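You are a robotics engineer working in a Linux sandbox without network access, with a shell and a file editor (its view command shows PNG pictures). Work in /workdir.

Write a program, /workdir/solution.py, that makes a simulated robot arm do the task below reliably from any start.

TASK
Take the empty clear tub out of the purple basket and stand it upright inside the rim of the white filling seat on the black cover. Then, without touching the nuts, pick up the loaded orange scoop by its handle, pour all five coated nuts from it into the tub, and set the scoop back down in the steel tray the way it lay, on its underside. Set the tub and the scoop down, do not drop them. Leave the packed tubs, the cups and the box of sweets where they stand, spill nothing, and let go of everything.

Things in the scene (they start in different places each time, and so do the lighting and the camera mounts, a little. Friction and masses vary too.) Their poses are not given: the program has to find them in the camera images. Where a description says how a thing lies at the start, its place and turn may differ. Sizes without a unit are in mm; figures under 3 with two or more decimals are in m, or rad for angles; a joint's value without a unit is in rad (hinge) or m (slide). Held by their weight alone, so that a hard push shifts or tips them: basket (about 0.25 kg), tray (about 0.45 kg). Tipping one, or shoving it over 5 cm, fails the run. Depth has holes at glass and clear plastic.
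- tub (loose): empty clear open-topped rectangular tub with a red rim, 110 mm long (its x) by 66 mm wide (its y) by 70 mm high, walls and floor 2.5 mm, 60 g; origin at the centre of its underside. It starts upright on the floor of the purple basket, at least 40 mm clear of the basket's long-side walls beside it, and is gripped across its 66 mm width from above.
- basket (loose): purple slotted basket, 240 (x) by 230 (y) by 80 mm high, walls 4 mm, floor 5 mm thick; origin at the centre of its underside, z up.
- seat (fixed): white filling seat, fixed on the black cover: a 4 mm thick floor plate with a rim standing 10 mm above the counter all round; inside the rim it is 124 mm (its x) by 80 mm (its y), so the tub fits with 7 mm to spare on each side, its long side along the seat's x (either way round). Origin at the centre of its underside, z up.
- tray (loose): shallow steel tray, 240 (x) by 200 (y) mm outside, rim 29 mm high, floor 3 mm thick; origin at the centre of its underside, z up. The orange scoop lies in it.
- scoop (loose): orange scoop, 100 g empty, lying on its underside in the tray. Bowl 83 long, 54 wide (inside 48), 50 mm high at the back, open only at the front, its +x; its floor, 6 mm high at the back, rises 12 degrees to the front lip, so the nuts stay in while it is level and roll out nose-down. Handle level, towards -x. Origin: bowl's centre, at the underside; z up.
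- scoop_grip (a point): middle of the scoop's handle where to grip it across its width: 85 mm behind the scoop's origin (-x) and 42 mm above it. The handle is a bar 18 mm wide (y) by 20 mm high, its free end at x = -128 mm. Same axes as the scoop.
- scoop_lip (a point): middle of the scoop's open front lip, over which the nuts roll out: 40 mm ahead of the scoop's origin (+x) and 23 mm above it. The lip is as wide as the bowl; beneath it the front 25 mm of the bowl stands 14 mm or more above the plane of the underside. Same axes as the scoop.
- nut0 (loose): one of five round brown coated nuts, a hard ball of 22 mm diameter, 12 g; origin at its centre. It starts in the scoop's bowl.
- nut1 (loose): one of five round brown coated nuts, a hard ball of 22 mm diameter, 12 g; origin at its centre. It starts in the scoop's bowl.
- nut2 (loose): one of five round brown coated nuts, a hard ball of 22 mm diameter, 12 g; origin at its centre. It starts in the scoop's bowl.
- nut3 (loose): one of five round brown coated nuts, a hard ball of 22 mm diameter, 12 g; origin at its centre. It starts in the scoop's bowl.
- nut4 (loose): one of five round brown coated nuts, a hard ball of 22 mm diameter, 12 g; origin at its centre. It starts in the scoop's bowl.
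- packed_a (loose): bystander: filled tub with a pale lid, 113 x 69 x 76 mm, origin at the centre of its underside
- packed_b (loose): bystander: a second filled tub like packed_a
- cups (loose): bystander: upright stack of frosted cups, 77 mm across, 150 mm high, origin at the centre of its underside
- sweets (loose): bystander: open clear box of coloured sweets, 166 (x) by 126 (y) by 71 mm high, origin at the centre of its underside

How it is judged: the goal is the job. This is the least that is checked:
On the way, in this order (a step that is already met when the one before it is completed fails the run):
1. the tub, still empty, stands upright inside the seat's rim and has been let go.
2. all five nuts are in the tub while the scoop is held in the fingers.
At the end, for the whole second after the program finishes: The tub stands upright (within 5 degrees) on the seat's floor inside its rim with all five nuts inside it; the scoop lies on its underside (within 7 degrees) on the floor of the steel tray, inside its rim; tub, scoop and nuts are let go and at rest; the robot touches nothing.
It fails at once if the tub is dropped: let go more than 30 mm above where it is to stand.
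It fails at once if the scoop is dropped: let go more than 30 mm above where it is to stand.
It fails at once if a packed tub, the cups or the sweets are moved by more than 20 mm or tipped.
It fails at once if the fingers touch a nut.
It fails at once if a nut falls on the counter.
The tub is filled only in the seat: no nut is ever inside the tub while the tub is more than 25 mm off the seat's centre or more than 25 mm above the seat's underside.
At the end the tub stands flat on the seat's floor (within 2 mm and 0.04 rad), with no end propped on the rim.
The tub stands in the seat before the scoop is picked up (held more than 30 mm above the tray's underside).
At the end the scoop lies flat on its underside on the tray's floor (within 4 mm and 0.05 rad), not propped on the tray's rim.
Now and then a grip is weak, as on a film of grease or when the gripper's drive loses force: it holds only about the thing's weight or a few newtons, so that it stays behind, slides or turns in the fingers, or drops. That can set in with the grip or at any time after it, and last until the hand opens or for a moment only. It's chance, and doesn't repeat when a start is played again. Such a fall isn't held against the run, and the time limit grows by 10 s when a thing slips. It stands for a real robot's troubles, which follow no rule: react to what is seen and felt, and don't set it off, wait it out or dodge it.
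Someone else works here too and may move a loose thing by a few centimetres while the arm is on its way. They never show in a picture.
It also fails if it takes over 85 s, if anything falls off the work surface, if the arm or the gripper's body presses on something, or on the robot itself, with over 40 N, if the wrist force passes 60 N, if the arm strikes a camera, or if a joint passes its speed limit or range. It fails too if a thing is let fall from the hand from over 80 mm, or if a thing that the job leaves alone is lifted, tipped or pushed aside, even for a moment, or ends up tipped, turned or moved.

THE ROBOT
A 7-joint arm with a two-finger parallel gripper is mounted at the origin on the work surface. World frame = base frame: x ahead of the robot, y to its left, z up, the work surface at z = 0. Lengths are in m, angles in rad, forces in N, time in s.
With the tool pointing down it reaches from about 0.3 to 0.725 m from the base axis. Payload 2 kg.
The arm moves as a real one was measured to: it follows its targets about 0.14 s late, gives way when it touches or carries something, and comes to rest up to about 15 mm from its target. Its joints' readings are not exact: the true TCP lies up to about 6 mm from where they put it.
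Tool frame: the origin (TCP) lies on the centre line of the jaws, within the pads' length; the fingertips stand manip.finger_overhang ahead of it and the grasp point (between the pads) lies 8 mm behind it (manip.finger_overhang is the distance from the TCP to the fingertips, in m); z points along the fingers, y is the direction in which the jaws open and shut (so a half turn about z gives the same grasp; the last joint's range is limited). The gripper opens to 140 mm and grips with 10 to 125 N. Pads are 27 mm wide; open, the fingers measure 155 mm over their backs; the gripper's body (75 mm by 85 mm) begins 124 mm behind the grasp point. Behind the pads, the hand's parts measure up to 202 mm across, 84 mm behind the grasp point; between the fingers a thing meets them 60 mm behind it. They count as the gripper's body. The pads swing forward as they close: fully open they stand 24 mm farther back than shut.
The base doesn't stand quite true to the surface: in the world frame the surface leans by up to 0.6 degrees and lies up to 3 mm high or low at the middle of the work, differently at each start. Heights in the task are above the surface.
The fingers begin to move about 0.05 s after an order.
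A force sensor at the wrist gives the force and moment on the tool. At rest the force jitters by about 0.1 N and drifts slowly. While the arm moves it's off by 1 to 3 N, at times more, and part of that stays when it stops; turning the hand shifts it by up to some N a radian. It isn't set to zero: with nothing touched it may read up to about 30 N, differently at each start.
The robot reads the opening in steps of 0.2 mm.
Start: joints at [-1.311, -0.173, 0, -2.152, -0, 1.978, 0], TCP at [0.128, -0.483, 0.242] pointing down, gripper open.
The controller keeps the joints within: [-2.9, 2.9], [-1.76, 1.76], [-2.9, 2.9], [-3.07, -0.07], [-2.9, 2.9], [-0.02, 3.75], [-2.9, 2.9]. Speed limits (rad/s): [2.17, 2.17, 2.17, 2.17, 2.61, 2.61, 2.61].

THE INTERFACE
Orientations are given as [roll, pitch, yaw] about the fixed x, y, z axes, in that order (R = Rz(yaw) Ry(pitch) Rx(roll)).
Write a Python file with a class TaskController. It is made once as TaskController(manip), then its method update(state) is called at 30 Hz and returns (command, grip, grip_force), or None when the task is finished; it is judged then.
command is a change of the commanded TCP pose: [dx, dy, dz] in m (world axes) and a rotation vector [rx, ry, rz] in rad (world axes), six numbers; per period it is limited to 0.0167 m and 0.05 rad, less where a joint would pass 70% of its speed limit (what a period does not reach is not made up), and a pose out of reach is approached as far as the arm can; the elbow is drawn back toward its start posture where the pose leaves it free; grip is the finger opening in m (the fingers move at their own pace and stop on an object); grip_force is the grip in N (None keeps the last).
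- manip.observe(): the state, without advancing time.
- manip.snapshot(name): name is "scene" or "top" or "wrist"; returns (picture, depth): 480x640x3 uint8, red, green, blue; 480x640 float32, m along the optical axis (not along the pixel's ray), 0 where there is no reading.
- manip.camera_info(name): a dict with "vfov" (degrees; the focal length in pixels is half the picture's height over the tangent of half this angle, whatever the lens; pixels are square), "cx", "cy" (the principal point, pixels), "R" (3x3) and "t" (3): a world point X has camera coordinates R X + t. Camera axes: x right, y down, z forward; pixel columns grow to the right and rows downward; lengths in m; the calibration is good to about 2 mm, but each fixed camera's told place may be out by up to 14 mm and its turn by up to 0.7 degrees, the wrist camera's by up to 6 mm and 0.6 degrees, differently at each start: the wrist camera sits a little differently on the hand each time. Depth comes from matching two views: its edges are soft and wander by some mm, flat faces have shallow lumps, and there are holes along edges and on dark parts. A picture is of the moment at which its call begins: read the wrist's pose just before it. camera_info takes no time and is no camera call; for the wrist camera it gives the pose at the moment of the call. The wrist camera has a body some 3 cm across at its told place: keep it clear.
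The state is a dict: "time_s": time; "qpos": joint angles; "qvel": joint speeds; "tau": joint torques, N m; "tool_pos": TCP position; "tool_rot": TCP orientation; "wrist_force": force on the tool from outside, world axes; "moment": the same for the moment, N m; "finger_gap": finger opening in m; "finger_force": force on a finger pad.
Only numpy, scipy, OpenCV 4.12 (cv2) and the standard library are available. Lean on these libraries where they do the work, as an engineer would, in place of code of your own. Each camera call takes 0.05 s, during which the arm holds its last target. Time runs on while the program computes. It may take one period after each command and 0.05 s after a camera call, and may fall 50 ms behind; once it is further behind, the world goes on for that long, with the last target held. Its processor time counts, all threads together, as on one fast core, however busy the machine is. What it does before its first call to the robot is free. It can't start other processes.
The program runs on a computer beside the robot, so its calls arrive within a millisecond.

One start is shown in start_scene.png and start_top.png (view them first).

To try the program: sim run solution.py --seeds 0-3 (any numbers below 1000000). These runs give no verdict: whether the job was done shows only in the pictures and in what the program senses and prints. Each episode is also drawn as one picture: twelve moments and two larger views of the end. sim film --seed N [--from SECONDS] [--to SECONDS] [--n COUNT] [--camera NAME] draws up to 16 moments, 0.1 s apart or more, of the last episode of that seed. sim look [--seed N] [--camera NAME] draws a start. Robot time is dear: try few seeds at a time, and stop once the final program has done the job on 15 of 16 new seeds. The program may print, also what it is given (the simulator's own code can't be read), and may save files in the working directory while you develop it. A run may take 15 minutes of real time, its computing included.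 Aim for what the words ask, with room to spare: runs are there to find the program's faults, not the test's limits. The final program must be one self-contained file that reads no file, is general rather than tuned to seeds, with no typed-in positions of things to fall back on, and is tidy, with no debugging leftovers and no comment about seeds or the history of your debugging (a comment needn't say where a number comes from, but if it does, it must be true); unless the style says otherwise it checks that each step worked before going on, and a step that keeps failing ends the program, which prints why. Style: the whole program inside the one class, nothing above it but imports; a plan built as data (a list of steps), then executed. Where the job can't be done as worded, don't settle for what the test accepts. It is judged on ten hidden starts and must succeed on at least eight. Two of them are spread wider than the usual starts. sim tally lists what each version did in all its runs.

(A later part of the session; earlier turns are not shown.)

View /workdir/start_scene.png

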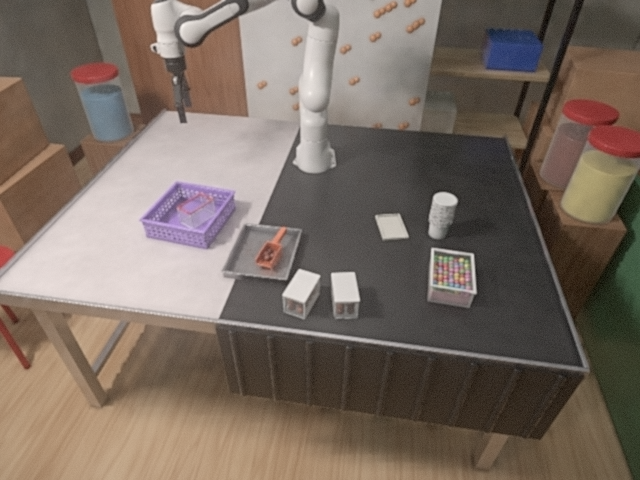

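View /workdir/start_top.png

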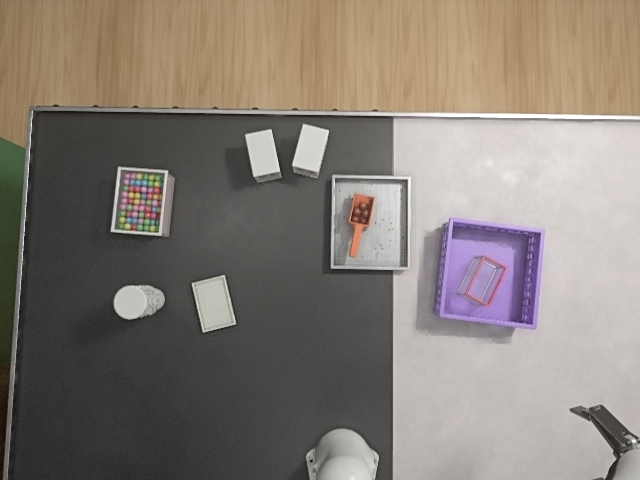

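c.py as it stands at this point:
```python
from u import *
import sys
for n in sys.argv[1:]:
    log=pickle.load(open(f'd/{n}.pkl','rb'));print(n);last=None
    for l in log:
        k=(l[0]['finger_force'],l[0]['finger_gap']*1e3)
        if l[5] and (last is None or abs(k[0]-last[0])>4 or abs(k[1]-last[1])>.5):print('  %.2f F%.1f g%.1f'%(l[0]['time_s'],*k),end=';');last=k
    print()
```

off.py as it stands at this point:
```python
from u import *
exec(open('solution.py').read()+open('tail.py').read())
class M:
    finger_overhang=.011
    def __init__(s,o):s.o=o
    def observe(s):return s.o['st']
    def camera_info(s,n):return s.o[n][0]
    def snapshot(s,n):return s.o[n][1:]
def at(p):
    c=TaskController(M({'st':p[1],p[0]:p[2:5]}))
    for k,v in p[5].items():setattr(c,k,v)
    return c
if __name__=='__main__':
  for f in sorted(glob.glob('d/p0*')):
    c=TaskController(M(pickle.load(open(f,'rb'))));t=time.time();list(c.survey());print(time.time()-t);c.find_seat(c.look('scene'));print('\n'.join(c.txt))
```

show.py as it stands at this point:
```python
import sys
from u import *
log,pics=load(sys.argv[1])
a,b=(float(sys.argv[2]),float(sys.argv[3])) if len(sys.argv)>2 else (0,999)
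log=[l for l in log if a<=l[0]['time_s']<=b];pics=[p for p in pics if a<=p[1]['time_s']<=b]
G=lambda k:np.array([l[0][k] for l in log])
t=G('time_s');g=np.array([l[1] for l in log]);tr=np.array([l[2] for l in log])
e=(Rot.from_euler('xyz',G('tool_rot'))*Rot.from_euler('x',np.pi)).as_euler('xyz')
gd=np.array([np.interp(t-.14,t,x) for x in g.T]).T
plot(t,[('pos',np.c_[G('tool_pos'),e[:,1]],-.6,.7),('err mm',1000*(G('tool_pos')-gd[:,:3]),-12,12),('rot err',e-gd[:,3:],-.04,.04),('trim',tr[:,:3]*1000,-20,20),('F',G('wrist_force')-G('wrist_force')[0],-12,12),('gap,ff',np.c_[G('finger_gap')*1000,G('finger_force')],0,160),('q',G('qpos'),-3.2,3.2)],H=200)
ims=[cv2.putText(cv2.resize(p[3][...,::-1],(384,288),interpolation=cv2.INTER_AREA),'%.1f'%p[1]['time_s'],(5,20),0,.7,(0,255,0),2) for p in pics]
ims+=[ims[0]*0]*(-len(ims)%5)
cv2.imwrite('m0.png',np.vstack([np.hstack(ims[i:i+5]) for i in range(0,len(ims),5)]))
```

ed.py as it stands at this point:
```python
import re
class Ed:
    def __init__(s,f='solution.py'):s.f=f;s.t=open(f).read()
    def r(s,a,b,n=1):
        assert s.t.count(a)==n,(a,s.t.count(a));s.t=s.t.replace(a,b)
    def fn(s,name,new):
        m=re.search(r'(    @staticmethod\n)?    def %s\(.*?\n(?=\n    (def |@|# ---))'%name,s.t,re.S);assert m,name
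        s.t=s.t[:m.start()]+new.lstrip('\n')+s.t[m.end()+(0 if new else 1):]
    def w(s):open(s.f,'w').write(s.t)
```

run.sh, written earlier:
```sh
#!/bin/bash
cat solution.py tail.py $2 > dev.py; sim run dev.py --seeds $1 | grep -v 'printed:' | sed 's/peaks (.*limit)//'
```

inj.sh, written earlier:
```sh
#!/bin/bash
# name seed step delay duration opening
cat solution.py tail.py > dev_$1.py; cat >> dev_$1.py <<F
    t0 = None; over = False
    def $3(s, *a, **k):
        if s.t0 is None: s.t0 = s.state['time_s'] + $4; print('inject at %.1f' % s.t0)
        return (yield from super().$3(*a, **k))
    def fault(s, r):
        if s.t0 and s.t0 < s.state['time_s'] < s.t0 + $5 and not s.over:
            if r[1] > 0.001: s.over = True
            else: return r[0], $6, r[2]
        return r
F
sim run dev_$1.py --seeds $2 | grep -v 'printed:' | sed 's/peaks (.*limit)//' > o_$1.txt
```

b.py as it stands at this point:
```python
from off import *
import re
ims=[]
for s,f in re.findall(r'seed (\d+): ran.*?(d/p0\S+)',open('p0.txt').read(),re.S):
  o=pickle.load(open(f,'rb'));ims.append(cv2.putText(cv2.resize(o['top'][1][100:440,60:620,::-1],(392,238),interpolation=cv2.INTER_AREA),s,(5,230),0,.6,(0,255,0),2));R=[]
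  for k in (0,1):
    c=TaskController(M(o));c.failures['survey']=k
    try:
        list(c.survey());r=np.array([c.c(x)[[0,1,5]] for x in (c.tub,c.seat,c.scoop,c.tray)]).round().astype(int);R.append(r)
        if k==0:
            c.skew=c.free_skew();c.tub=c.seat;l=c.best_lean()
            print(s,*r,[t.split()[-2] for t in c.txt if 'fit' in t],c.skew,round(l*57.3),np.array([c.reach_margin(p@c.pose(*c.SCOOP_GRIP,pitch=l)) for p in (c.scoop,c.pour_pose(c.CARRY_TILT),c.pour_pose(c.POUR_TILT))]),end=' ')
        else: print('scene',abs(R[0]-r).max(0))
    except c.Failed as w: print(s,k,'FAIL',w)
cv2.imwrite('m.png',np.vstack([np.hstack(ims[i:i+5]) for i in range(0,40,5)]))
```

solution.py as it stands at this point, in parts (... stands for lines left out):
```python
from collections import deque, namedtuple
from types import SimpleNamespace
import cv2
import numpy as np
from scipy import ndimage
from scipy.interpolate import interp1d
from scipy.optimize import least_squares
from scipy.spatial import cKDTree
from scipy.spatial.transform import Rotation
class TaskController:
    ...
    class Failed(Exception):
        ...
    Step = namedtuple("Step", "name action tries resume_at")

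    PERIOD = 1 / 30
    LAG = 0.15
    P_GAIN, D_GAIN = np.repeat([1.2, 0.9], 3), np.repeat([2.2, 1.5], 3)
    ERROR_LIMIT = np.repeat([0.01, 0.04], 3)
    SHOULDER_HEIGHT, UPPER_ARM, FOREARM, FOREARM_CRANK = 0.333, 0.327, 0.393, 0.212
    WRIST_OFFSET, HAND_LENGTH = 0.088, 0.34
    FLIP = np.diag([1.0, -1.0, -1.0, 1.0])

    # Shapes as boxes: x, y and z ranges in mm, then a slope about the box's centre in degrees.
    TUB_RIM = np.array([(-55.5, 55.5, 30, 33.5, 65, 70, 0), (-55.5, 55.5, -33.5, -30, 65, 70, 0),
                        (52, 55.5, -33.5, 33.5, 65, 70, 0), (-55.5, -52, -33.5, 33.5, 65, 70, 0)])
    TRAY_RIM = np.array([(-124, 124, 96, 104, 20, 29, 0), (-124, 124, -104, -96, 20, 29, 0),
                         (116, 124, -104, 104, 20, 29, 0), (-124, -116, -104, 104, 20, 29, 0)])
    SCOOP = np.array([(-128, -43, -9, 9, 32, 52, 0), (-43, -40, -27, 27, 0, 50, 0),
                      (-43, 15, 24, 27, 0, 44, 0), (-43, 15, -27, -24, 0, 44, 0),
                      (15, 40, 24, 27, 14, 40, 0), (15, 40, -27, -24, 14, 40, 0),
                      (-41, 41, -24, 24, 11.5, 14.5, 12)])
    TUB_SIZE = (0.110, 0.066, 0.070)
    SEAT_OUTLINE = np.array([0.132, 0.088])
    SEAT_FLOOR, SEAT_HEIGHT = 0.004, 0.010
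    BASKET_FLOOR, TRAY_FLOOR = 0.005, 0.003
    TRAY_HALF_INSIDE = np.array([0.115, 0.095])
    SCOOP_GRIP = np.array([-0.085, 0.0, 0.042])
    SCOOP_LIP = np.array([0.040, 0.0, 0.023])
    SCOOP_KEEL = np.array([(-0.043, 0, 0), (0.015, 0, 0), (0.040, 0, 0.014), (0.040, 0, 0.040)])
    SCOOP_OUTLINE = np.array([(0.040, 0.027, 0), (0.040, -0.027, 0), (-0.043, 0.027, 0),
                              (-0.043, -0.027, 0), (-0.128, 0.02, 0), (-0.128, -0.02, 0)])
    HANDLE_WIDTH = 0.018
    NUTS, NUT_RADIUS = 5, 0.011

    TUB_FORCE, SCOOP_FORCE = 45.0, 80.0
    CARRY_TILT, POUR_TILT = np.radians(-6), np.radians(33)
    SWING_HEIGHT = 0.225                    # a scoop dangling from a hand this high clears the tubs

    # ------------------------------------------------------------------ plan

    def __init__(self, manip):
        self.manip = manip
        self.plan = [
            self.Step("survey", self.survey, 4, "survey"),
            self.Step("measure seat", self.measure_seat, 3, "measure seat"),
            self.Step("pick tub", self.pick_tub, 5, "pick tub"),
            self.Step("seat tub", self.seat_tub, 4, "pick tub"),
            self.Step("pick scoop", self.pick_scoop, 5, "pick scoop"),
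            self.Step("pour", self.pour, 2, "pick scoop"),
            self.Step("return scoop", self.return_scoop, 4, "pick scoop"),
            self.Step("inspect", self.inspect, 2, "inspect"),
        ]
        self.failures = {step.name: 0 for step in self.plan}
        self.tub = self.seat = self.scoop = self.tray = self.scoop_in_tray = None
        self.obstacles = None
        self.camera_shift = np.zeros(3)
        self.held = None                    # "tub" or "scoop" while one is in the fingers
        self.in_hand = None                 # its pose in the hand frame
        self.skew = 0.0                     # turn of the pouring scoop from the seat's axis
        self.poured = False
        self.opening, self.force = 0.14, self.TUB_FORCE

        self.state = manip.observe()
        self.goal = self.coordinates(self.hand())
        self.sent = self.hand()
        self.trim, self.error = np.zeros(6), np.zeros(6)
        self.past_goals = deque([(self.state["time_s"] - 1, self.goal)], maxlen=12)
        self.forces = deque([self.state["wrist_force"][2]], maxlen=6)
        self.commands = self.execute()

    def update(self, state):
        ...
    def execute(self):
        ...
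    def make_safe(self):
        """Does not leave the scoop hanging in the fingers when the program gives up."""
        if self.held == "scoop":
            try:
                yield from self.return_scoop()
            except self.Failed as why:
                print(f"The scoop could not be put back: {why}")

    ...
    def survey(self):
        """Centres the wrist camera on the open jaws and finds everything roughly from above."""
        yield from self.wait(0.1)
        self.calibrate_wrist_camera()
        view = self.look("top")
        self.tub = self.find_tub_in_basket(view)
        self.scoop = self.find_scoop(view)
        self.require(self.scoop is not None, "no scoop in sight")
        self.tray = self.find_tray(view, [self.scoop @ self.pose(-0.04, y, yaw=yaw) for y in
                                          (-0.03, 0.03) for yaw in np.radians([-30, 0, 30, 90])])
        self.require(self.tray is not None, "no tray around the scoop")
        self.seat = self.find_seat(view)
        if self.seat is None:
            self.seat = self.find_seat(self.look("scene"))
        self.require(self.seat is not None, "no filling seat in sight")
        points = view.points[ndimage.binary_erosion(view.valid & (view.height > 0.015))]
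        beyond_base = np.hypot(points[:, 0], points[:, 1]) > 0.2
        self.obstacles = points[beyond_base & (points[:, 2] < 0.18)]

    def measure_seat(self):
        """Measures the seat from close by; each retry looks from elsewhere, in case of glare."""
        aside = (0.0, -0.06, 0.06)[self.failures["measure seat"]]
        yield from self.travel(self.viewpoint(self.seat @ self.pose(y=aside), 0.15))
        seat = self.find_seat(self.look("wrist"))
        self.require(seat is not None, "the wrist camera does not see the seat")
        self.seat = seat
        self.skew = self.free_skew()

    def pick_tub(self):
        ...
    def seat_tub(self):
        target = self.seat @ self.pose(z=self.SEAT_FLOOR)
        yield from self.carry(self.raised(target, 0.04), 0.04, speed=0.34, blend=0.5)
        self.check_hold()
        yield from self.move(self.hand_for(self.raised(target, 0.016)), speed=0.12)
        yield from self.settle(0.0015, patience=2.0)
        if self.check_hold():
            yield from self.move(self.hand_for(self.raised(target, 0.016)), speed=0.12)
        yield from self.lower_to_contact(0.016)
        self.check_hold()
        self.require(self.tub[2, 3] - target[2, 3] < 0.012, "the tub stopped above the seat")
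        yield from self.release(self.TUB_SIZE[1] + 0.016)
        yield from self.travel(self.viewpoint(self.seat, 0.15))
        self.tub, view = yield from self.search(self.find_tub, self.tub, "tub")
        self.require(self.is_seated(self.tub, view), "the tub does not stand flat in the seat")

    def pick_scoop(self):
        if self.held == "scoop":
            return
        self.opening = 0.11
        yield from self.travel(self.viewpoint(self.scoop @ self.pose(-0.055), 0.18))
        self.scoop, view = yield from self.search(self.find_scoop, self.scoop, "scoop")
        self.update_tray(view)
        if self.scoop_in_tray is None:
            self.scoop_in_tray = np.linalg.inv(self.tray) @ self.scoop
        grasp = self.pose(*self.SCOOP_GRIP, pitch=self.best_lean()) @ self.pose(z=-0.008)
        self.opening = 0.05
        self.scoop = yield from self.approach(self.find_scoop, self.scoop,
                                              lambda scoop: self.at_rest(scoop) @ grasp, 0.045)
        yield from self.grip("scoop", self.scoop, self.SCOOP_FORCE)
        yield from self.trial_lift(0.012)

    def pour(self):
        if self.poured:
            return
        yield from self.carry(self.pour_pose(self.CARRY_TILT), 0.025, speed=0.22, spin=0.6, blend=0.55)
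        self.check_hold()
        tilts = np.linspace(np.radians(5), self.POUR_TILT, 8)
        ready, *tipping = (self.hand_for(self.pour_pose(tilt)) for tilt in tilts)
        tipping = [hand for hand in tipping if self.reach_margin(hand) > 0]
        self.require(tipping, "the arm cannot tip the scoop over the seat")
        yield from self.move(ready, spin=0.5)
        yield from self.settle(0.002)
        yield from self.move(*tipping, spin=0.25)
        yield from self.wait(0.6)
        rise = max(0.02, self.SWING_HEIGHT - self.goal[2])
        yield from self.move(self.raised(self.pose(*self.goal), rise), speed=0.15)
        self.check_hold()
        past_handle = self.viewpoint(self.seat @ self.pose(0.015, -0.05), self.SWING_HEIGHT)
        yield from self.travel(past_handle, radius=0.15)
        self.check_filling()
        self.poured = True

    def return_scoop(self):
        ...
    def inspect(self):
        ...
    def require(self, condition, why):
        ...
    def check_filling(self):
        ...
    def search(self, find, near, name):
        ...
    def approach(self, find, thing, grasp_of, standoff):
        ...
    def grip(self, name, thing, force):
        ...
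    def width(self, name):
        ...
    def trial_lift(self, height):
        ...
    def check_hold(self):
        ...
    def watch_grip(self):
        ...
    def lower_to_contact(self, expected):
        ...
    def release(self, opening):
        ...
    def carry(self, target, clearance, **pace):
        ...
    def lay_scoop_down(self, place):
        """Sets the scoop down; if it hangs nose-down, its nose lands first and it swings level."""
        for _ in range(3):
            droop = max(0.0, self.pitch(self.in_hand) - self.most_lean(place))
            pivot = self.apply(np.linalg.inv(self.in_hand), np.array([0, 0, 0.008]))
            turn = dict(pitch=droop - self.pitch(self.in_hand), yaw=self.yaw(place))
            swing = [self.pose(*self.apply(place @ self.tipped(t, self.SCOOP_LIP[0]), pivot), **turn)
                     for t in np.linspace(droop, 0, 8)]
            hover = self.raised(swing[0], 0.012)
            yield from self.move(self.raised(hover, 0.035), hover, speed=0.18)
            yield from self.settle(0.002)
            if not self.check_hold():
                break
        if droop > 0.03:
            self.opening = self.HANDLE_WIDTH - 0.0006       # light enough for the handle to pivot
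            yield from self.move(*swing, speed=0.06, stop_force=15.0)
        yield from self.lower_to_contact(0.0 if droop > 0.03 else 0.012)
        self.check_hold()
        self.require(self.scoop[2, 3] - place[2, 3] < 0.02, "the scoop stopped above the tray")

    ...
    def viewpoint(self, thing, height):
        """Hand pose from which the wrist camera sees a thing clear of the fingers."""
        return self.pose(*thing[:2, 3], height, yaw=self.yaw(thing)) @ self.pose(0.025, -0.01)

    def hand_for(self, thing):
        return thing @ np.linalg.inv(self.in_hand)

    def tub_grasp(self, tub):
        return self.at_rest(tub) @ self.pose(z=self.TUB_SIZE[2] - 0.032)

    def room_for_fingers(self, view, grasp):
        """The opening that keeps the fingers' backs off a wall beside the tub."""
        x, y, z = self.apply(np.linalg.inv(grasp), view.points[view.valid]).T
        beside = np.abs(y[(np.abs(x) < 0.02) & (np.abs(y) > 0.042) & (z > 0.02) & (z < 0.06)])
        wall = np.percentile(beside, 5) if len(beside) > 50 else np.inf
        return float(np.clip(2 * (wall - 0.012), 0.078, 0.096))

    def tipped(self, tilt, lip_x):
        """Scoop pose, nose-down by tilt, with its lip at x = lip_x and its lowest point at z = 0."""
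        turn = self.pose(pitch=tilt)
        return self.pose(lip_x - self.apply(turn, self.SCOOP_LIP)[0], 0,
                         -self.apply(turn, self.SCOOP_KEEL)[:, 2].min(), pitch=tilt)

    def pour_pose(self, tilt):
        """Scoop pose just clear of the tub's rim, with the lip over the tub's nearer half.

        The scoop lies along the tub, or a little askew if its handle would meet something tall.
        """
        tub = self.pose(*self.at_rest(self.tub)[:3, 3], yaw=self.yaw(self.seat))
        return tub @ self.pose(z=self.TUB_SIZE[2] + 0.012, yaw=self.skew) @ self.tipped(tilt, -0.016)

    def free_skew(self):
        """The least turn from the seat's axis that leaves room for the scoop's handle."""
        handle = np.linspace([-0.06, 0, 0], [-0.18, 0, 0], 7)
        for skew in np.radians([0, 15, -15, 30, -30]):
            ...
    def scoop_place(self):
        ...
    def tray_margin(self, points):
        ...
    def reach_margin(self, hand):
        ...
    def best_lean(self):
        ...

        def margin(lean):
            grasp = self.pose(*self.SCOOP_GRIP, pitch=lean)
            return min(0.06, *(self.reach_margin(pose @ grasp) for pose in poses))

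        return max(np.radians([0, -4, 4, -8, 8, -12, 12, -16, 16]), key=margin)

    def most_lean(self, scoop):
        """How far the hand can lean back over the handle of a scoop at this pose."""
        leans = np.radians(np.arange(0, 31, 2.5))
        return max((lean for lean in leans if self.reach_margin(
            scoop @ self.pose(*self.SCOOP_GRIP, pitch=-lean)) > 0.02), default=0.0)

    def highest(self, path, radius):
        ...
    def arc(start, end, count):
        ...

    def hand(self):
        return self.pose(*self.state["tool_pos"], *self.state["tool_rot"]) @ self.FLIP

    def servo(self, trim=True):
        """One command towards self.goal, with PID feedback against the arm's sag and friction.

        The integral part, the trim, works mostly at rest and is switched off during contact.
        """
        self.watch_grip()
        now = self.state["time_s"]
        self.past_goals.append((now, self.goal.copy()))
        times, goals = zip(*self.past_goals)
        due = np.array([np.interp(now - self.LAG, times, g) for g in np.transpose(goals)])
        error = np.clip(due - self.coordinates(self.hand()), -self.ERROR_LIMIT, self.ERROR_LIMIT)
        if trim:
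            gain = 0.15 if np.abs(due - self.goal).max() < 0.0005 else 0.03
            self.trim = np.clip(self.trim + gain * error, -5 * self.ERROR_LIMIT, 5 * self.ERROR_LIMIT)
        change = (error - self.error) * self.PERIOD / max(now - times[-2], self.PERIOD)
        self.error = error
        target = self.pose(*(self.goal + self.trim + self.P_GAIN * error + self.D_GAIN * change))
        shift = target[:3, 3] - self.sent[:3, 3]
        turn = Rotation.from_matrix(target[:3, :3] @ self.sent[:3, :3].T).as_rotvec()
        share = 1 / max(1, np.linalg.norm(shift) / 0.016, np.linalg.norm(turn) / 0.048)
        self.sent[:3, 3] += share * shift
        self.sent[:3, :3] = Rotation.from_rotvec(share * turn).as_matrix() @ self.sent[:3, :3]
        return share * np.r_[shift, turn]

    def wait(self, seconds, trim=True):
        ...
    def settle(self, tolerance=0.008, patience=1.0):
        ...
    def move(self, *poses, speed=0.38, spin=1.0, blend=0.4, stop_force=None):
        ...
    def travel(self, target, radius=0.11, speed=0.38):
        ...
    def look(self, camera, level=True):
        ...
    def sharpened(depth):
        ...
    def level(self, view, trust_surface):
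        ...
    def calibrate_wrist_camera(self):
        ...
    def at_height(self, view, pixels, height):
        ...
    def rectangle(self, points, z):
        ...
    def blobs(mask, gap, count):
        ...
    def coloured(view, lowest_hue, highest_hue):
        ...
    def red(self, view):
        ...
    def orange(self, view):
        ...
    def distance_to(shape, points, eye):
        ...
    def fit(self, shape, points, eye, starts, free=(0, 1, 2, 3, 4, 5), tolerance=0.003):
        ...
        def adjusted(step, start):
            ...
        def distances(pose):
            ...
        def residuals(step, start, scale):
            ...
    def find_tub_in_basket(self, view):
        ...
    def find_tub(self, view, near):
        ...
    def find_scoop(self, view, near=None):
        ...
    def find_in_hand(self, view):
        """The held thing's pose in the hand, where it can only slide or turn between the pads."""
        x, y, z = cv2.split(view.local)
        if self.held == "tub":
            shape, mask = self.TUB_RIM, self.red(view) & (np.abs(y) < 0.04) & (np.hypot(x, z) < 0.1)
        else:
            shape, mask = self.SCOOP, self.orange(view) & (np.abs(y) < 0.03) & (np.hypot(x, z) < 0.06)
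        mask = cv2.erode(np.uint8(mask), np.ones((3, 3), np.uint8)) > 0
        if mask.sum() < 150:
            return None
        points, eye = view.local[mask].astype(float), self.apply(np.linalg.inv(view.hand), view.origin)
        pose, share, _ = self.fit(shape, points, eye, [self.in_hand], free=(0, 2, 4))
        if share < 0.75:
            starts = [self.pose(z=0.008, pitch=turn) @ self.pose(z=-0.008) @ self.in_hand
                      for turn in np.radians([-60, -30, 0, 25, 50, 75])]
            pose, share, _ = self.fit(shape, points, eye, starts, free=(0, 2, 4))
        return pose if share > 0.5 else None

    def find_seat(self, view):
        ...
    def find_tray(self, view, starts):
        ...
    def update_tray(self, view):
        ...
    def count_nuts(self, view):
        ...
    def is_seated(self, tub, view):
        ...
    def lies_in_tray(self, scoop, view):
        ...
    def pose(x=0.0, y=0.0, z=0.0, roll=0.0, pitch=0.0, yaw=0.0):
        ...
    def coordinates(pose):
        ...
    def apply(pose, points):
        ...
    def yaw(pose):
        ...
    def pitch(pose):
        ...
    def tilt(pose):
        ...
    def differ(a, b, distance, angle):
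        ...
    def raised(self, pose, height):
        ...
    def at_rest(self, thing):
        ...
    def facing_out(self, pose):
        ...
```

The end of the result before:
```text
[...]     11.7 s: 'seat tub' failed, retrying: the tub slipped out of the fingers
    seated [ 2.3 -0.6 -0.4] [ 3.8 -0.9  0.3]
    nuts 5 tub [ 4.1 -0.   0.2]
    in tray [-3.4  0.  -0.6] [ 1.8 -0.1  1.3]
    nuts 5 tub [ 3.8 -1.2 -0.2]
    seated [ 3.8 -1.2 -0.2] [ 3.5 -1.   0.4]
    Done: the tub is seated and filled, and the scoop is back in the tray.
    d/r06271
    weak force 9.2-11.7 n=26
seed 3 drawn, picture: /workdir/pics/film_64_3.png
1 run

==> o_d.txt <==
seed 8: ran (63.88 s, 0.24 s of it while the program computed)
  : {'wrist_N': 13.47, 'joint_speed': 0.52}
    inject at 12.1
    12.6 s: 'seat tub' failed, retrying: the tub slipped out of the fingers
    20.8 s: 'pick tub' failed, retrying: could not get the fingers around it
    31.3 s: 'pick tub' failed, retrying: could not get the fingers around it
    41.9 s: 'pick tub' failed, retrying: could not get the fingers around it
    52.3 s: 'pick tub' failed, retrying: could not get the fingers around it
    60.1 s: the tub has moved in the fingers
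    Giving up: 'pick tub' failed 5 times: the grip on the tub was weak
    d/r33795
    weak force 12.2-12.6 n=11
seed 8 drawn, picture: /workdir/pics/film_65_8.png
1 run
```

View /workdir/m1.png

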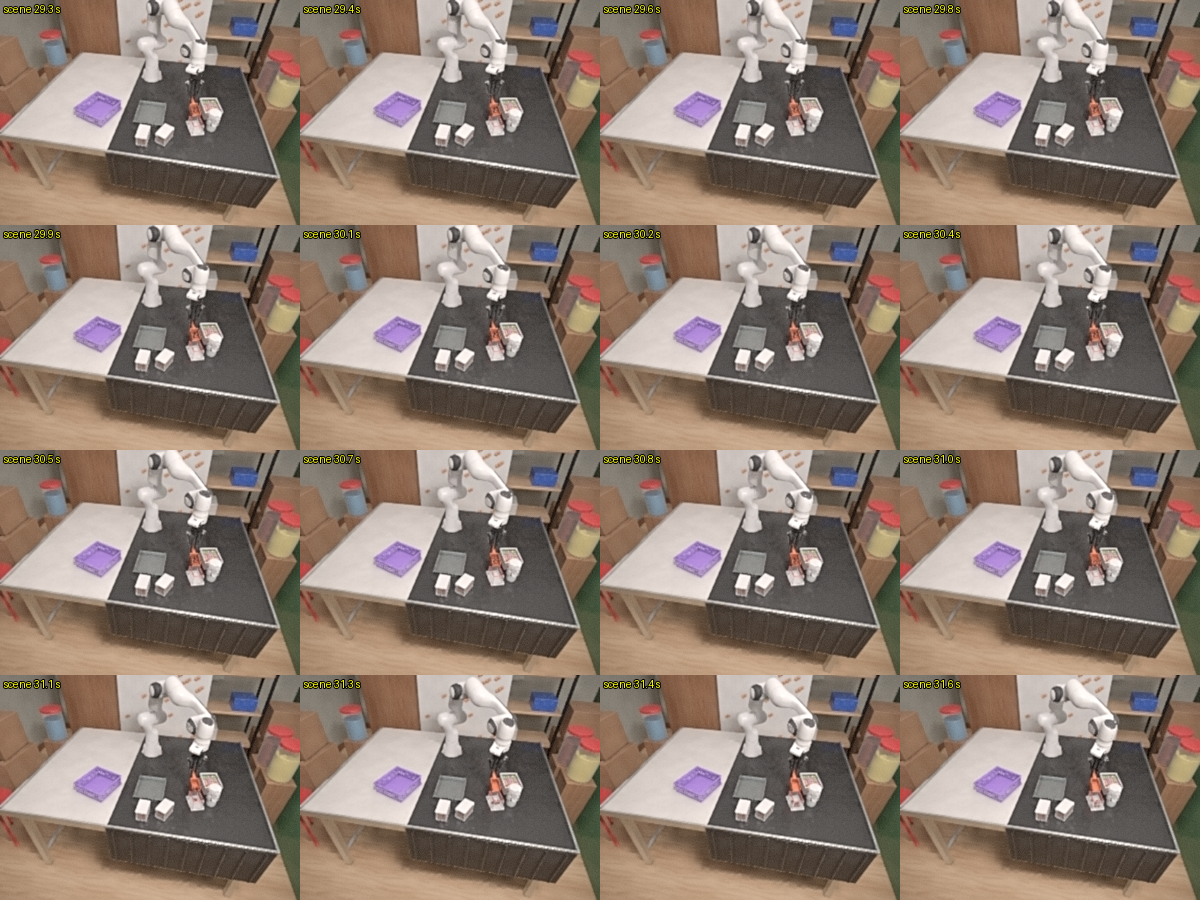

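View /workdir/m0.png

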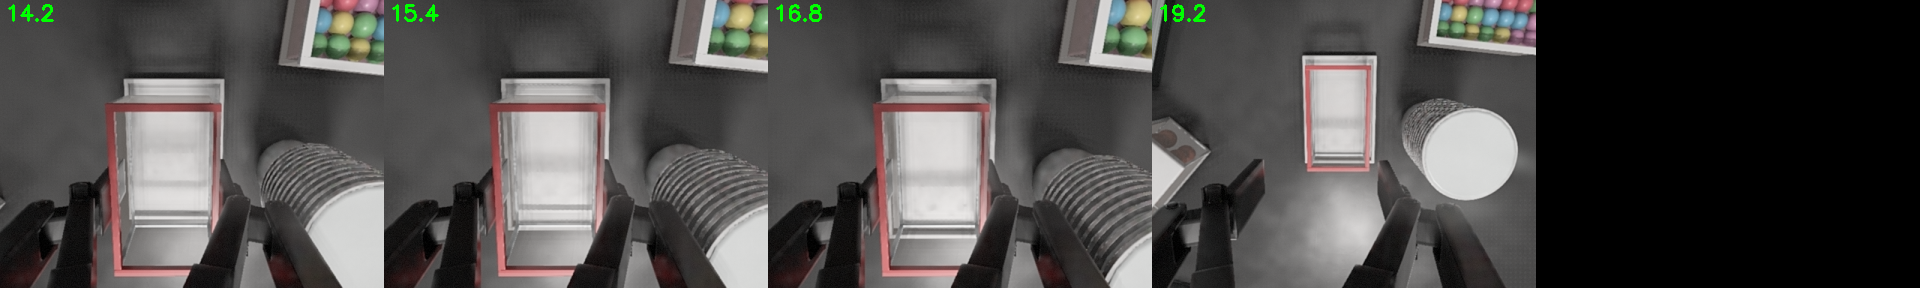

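```bash
cd /workdir; sed -n 10,26p d/r33795.txt; tail -4 d/r33795.txt; awk '$1>34 && $1<44' d/r07881.txt; grep 'hand scoop' d/r26705.txt; python3 c.py r26705; cat > b.py <<'E'
from off import *
for n in ['r26705','r07881']:
    log,_=load(n);F=np.array([l[0]['wrist_force'] for l in log]);F-=F[0];print([(round(l[0]['time_s'],2),int(np.linalg.norm(f))) for l,f in zip(log,F) if np.linalg.norm(f)>14][::3])
for n in ['r68986','r63460']:
    log,pics=load(n);i=max(i for i,p in enumerate(pics) if p[5]['held']=='tub');c=at(pics[i]);v=c.look('wrist');L=v.local[v.valid&(v.height>.12)&(v.value>130)];print(np.percentile(L,[1,50,99],axis=0) if len(L) else None)
    O=c.apply(np.linalg.inv(c.seat),at(pics[1]).look('top').points.reshape(-1,3));O=O[(O[:,2]>.13)&(abs(O[:,:2]).max(1)<.3)];print(np.median(O,0))
E
python3 b.py; python3 show.py r33795 12 22; cp m0.png m1.png; python3 show.py r07881 34 41; cp m0.png m2.png;python3 show.py r26705 26 50; python3 -c "
import cv2,numpy as np
cv2.imwrite('m.png',np.vstack([cv2.imread(f'm{i}.png') for i in (1,2,0)]))"
```

View /workdir/m.png

```text
10.45 in hand tub [  0.7   0.  -38.8   0.    0.1   0. ] -> [  2.1   0.  -38.6   0.   -0.6   0. ]
13.40   fit tub 3104 [558.6 -12.8  30.4  49.2  -0.9  15.3] 0.96 135ms
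15.71   fit tub 7185 [557.8 -14.   32.5  49.5   0.6  14.7] 0.96 30ms
17.89   fit tub 6422 [ 551.9   -3.3   32.1  -49.8   -0.2 -164.6] 0.97 35ms
18.54   fit tub 6977 [551.8  -3.3  32.3  49.5   0.2  15.5] 0.98 23ms
20.76   fit tub 6628 [ 546.4    9.    32.   -49.7   -0.  -163.6] 0.95 51ms
22.98   fit tub 4611 [ 547.1   10.9   31.5  -49.5    0.5 -163.7] 0.97 55ms
25.09   fit tub 7211 [546.    9.2  32.4  49.8   0.5  15.9] 0.97 39ms
26.44   fit tub 10311 [ 543.2   19.3   31.8  -49.8    0.2 -161.7] 0.98 31ms
27.76   fit tub 6372 [ 544.2   19.6   31.9  -49.7   -0.3 -162. ] 0.94 35ms
28.41   fit tub 7132 [543.6  19.8  32.4  49.9   0.4  17.9] 0.97 19ms
30.02   fit tub 10140 [ 540.4   30.6   32.   -50.1   -0.1 -159.9] 0.97 27ms
31.34   fit tub 6300 [ 540.9   30.9   32.1  -49.7    0.1 -159.8] 0.97 30ms
33.56   fit tub 4551 [ 540.    32.4   31.5  -49.8    0.6 -159. ] 0.97 33ms
35.71   fit tub 7133 [540.   31.4  32.6  50.    0.1  20.3] 0.95 33ms
36.92   fit tub 10353 [ 536.8   40.8   31.7  -49.9    0.1 -157.9] 0.98 31ms
38.24   fit tub 6487 [ 537.1   40.8   31.7  -49.6   -0.5 -158.2] 0.95 33ms
56.74   fit tub 7182 [524.4  72.8  32.6  50.3   0.1  27.7] 0.96 52ms
57.96   fit tub 10366 [ 519.8   81.3   32.2  -50.4   -0.1 -150.9] 0.96 43ms
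60.11   fit tub 6775 [  0.7   0.  -54.7   0.   -2.4   0. ] 0.88 11ms
60.11 in hand tub [ -1.8   0.  -40.3   0.    0.3   0. ] -> [  0.7   0.  -54.7   0.   -2.4   0. ]
35.53   fit scoop 4950 [772.2  81.2   0.5   0.    0.    7.6] 0.71 66ms
35.53   fit scoop 4950 [772.3  87.3   3.2   8.8  -1.3   7.3] 0.74 99ms
35.53   fit tray 15808 [605.9 -52.4  -0.4   0.    0.   -1.1] 0.94 7ms
36.92   fit scoop 17856 [772.5  79.4   0.9   0.    0.    7.4] 0.90 43ms
36.92   fit scoop 17856 [773.1  79.9   1.3   0.5  -0.6   7.3] 0.90 39ms
38.93   fit scoop 18046 [770.4  79.9   0.1   0.    0.    7.5] 0.90 65ms
38.93   fit scoop 18046 [770.8  80.1   0.5   0.2  -0.3   7.5] 0.90 27ms
40.96   fit scoop 7120 [ 82.    0.  -44.6   0.   -0.1   0. ] 0.85 11ms
40.96 in hand scoop [ 80.    0.  -44.6   0.    0.7   0. ] -> [ 82.    0.  -44.6   0.   -0.1   0. ]
41.01   fit scoop 7046 [ 82.4   0.  -44.8   0.    0.    0. ] 0.85 11ms
41.01 in hand scoop [ 82.    0.  -44.6   0.   -0.1   0. ] -> [ 82.4   0.  -44.8   0.    0.    0. ]
43.36   fit tray 14461 [598.7 -42.3  -0.3   0.    0.    5.6] 0.90 11ms
43.41   fit scoop 7168 [ 78.2  -0.  -45.1   0.    0.2   0. ] 0.82 17ms
43.41 in hand scoop [ 82.4   0.  -44.8   0.    0.    0. ] -> [ 78.2  -0.  -45.1   0.    0.2   0. ]
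24.14 in hand scoop [ 84.3   0.  -34.2   0.    0.1   0. ] -> [ 86.2   0.  -33.2   0.   -0.5   0. ]
26.86 in hand scoop [ 86.2   0.  -33.2   0.   -0.5   0. ] -> [ 22.1   0.  -83.4   0.   49.5   0. ]
35.23 in hand scoop [ 22.1   0.  -83.4   0.   49.5   0. ] -> [ 17.9   0.  -83.4   0.   51.9   0. ]
40.45 in hand scoop [ 17.9   0.  -83.4   0.   51.9   0. ] -> [ 15.2   0.  -84.1   0.   53.4   0. ]
46.63 in hand scoop [ 15.2   0.  -84.1   0.   53.4   0. ] -> [ 17.5   0.  -83.6   0.   51.9   0. ]
47.87 in hand scoop [ 17.5   0.  -83.6   0.   51.9   0. ] -> [ 17.4   0.  -83.6   0.   51.8   0. ]
49.57 in hand scoop [ 17.4   0.  -83.6   0.   51.8   0. ] -> [ 17.3   0.  -83.7   0.   51.9   0. ]
51.48 in hand scoop [ 17.3   0.  -83.7   0.   51.9   0. ] -> [ 17.4   0.  -83.6   0.   52.    0. ]
54.30 in hand scoop [ 17.4   0.  -83.6   0.   52.    0. ] -> [ 76.8   0.  -49.    0.    9.8   0. ]
r26705
  9.19 F47.3 g64.9;  23.34 F78.0 g15.3;  25.12 F30.4 g17.0;  25.16 F5.4 g17.8;  26.46 F12.8 g18.0;  26.49 F17.3 g18.0;  26.56 F25.2 g18.1;  26.59 F31.8 g18.1;  26.69 F36.4 g18.1;  27.43 F40.7 g18.3;  28.37 F46.9 g18.3;  28.60 F41.7 g18.3;  28.63 F34.7 g18.1;  28.67 F6.8 g18.0;  28.70 F2.7 g18.0;  51.60 F8.2 g17.8;
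[(26.69, 14), (26.79, 15), (27.03, 16), (27.13, 16), (27.23, 17), (27.33, 17), (27.43, 18), (27.53, 18), (27.63, 18), (27.73, 18), (27.83, 20), (27.93, 21), (28.03, 22), (28.13, 25), (28.23, 28), (28.33, 29), (28.43, 34), (28.53, 38), (28.63, 39)]
[(14.76, 16), (38.27, 14), (38.37, 16), (38.47, 18), (38.57, 19), (38.67, 22), (38.77, 23), (38.87, 25), (39.09, 27), (39.19, 34), (39.29, 34), (39.39, 35), (39.49, 36), (39.59, 36), (39.69, 38), (39.79, 38), (39.89, 38), (39.99, 36), (40.09, 32), (40.19, 28), (40.29, 27), (40.39, 26), (40.49, 26), (40.59, 26), (40.69, 25), (40.79, 25), (40.89, 24), (41.09, 24), (41.19, 23), (41.29, 18)]
None
[-0.268 -0.238  1.222]
None
[0.122 0.079 0.14 ]
```

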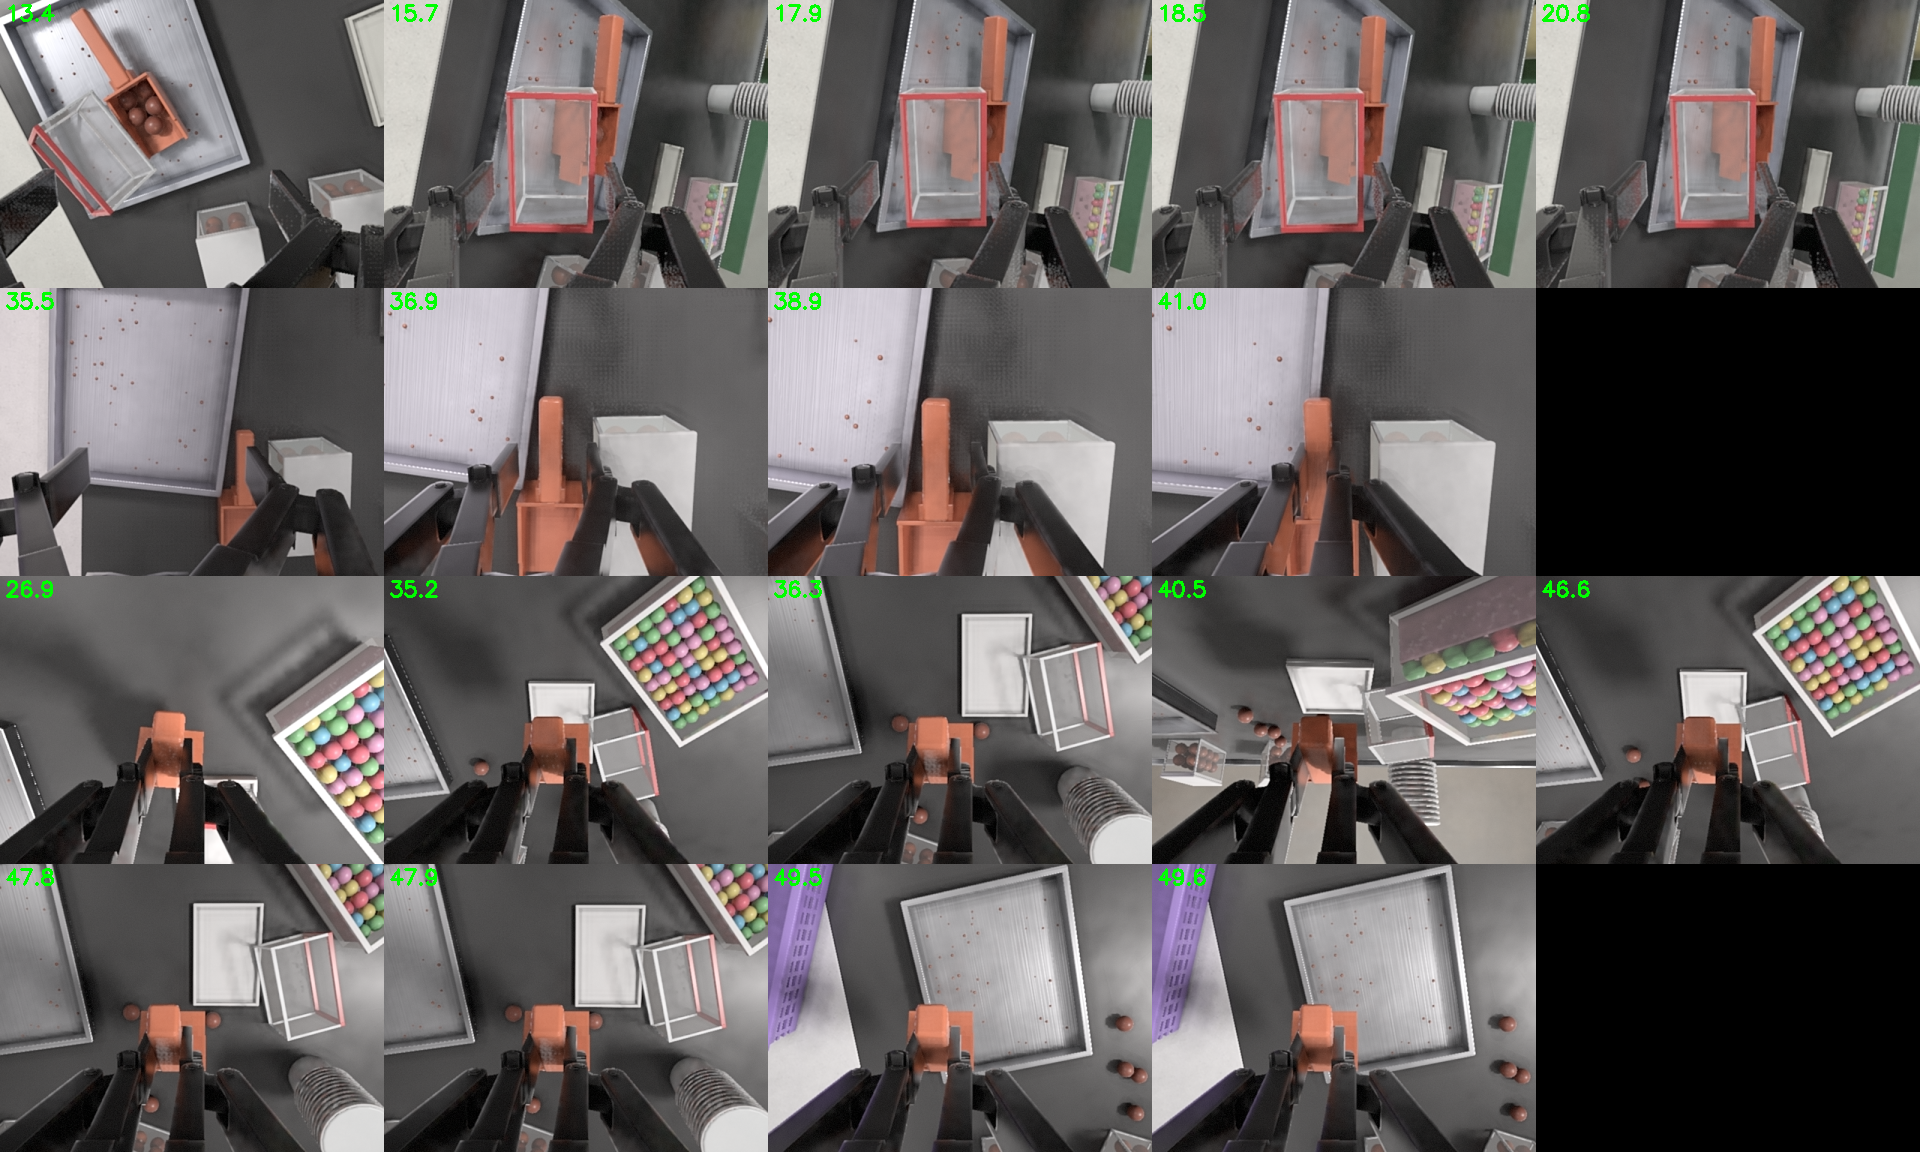

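```bash
cd /workdir; python3 - <<'E'
from ed import *
e=Ed()
e.r('''        The integral part, the trim, works mostly at rest and is switched off during contact.
''','''        The integral part, the trim, works mostly at rest, and backs away from any hard contact.
''')
e.r('''        if trim:
            gain = 0.15 if np.abs(due - self.goal).max() < 0.0005 else 0.03
            self.trim = np.clip(self.trim + gain * error, -5 * self.ERROR_LIMIT, 5 * self.ERROR_LIMIT)
''','''        push = self.state["wrist_force"] - self.force_offset
        if np.linalg.norm(push) > self.HARD_CONTACT:
            self.trim[:3] += 0.00004 * push
        elif trim:
            self.trim += (0.15 if np.abs(due - self.goal).max() < 0.0005 else 0.03) * error
        self.trim = np.clip(self.trim, -4 * self.ERROR_LIMIT, 4 * self.ERROR_LIMIT)
''')
e.r("TUB_FORCE, SCOOP_FORCE = 45.0, 80.0","TUB_FORCE, SCOOP_FORCE, HARD_CONTACT = 45.0, 80.0, 16.0")
e.r('''        self.forces = deque([self.state["wrist_force"][2]], maxlen=6)''','''        self.force_offset = np.array(self.state["wrist_force"])
        self.forces = deque([self.force_offset[2]], maxlen=6)''')
e.fn('tub_grasp','''
    def tub_grasp(self, tub):
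        """A tub that leans on something is taken by its rim, which is all that stands free."""
        depth = 0.032 if self.tilt(tub) < 0.3 else 0.01
        return self.at_rest(tub) @ self.pose(self.grip_shift, 0, self.TUB_SIZE[2] - depth)

    def scoop_grasp(self, scoop):
        """By the tray's rim the handle is taken less deeply, so that the fingertips clear it."""
        fingers = self.apply(scoop, self.SCOOP_GRIP + [(-0.015, 0.033, 0), (-0.015, -0.033, 0)])
        depth = self.GRASP_POINT if self.tray_margin(fingers) > 0.003 else -0.002
        on_handle = self.pose(*self.SCOOP_GRIP, pitch=self.best_lean())
        return self.at_rest(scoop) @ on_handle @ self.pose(z=-depth)

    def free_grip_shift(self):
        """How far off its middle to hold the tub for the knuckles to miss tall things at the seat."""
        tall = self.apply(np.linalg.inv(self.seat), self.obstacles[self.obstacles[:, 2] > 0.105])

        def room(shift):
            gaps = np.maximum(np.abs(tall[:, :2] - [shift, 0]) - self.KNUCKLES_HALF_SIZE, 0)
            return np.linalg.norm(gaps, axis=1).min(initial=0.03)

        return max((0.0, -0.015, 0.015, -0.03, 0.03), key=room)
''')
e.r("    WRIST_OFFSET, HAND_LENGTH = 0.088, 0.34\n","    WRIST_OFFSET, HAND_LENGTH, GRASP_POINT = 0.088, 0.34, 0.008\n    KNUCKLES_HALF_SIZE = np.array([0.014, 0.062])       # with the jaws closed on the tub\n")
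e.r("np.array([0, 0, 0.008])","np.array([0, 0, self.GRASP_POINT])")
e.r('''            starts = [self.pose(z=0.008, pitch=turn) @ self.pose(z=-0.008) @ self.in_hand
''','''            from_pads = self.raised(self.in_hand, -self.GRASP_POINT)
            starts = [self.pose(z=self.GRASP_POINT, pitch=turn) @ from_pads
''')
e.r("        self.skew = self.free_skew()\n","")
e.r("(points[:, 2] < 0.18)]\n","(points[:, 2] < 0.18)]\n        self.grip_shift, self.skew = self.free_grip_shift(), self.free_skew()\n")
e.r("        self.skew = 0.0 ","        self.grip_shift = 0.0               # where along its length the tub is gripped\n        self.skew = 0.0 ")
e.r("self.release(self.TUB_SIZE[1] + 0.016)","self.release(self.TUB_SIZE[1] + (0.011 if self.grip_shift else 0.016))")
e.r('''        grasp = self.pose(*self.SCOOP_GRIP, pitch=self.best_lean()) @ self.pose(z=-0.008)
''','')
e.r('''self.scoop,
                                              lambda scoop: self.at_rest(scoop) @ grasp, 0.045)''','self.scoop, self.scoop_grasp, 0.045)')
e.r('''        if self.held == "scoop":
            return
        self.opening = 0.11''','''        """A scoop still in the fingers is kept, unless it has turned too far there to pour with."""
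        if self.held == "scoop":
            if self.poured or self.can_pour():
                return
            yield from self.return_scoop()
        self.opening = 0.11''')
e.r('''        self.require(tipping, "the arm cannot tip the scoop over the seat")''','''        self.require(tipping and self.can_pour(), "the scoop cannot be tipped as it is held")''')
e.r('''    def most_lean(''','''    def can_pour(self):
        level = self.hand_for(self.pour_pose(self.READY_TILT))
        return self.tilt(level) < 0.5 and self.reach_margin(level) > -0.01

    def most_lean(''')
e.r("np.linspace(np.radians(5), self.POUR","np.linspace(self.READY_TILT, self.POUR")
e.r("CARRY_TILT, POUR_TILT = np.radians(-6), np.radians(33)","CARRY_TILT, READY_TILT, POUR_TILT = np.radians([-6, 5, 33])")
e.w()
E
cat > b.py <<'E'
from off import *
import re
for s,f in re.findall(r'seed (\d+): ran.*?(d/p0\S+)',open('p0.txt').read(),re.S):
    c=TaskController(M(pickle.load(open(f,'rb'))));list(c.survey())
    if c.grip_shift or c.skew:
        T=c.apply(np.linalg.inv(c.seat),c.obstacles[c.obstacles[:,2]>.105]);print(s,c.grip_shift,c.skew,T[np.hypot(T[:,0],T[:,1]).argmin()])
E
python3 b.py; rm d/r*.pic o_?.txt; ./inj.sh b 4 return_scoop 0.7 0.3 0.02 & ./inj.sh d 8 seat_tub 1.7 0.3 0.068 & ./inj.sh a 2 pour 4.0 99 0.01785 & ./run.sh 122 > o_e.txt; wait; tail -n 30 o_?.txt
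```

```text
122 -0.03 0.0 [0.    0.071 0.11 ]
==> o_a.txt <==
seed 2: ran (48.89 s, 0.89 s of it while the program computed)
  : {'wrist_N': 8.48, 'joint_speed': 0.49}
    seated [-1.   0.3  0.2] [ 3.5 -0.5  0.2]
    inject at 28.4
    33.3 s: the scoop has moved in the fingers
    nuts 5 tub [-6.   2.3  0.8]
    36.6 s: the scoop has moved in the fingers
    38.6 s: the scoop has moved in the fingers
    42.6 s: the scoop has moved in the fingers
    in tray [2.5 3.5 0.9] [ 2.3 -0.8  0.6]
    nuts 5 tub [-6.7  0.8  1.2]
    seated [-6.7  0.8  1.2] [ 3.6 -1.2  0.2]
    Done: the tub is seated and filled, and the scoop is back in the tray.
    d/r29846
    weak force 28.5-42.6 n=415
seed 2 drawn, picture: /workdir/pics/film_66_2.png
1 run

==> o_b.txt <==
seed 4: ran (63.85 s, 1.18 s of it while the program computed)
  : {'wrist_N': 15.36, 'joint_speed': 0.66}
    seated [ 3.7 -0.4  0.4] [ 3.9 -0.1 -0.2]
    nuts 5 tub [ 5.2 -0.2 -0.7]
    inject at 34.5
    35.0 s: 'return scoop' failed, retrying: the scoop slipped out of the fingers
    42.0 s: the scoop has moved in the fingers
    44.3 s: 'pick scoop' failed, retrying: the grip on the scoop was weak
    in tray [-2.2  3.4  0.8] [2.4 0.1 0.5]
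    nuts 5 tub [ 4.7 -1.   0.1]
    seated [ 4.7 -1.   0.1] [ 3.6 -1.4 -0. ]
    Done: the tub is seated and filled, and the scoop is back in the tray.
    d/r53478
    weak force 34.6-41.2 n=27
seed 4 drawn, picture: /workdir/pics/film_68_4.png
1 run

==> o_d.txt <==
seed 8: ran (53.36 s, 0.57 s of it while the program computed)
  : {'wrist_N': 6.59, 'joint_speed': 0.53}
    inject at 12.2
    12.7 s: 'seat tub' failed, retrying: the tub slipped out of the fingers
    seated [ 0.1  0.1 -0.5] [ 3.6 -0.2  0.2]
    nuts 5 tub [2.4 1.  0.5]
    in tray [-1.1  0.3 -1.2] [ 2.1 -0.3  0.5]
    nuts 5 tub [ 1.5  0.1 -0.4]
    seated [ 1.5  0.1 -0.4] [ 3.5 -0.8  0.1]
    Done: the tub is seated and filled, and the scoop is back in the tray.
    d/r38289
    weak force 12.3-12.6 n=11
seed 8 drawn, picture: /workdir/pics/film_67_8.png
1 run

==> o_e.txt <==
seed 122: ran (48.47 s, 0.85 s of it while the program computed)
  : {'wrist_N': 7.09, 'joint_speed': 0.65}
    seated [-0.7  1.  -0.5] [3.4 0.2 0.2]
    nuts 5 tub [2.7 0.5 0. ]
    in tray [-1.2  0.9 -0.4] [ 2.2 -0.   0.6]
    nuts 5 tub [ 1.8  0.4 -0.3]
    seated [ 1.8  0.4 -0.3] [ 3.3 -0.6  0.2]
    Done: the tub is seated and filled, and the scoop is back in the tray.
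    d/r34822
    weak force 26.3-26.9 n=19
seed 122 drawn, picture: /workdir/pics/film_69_122.png
1 run
```

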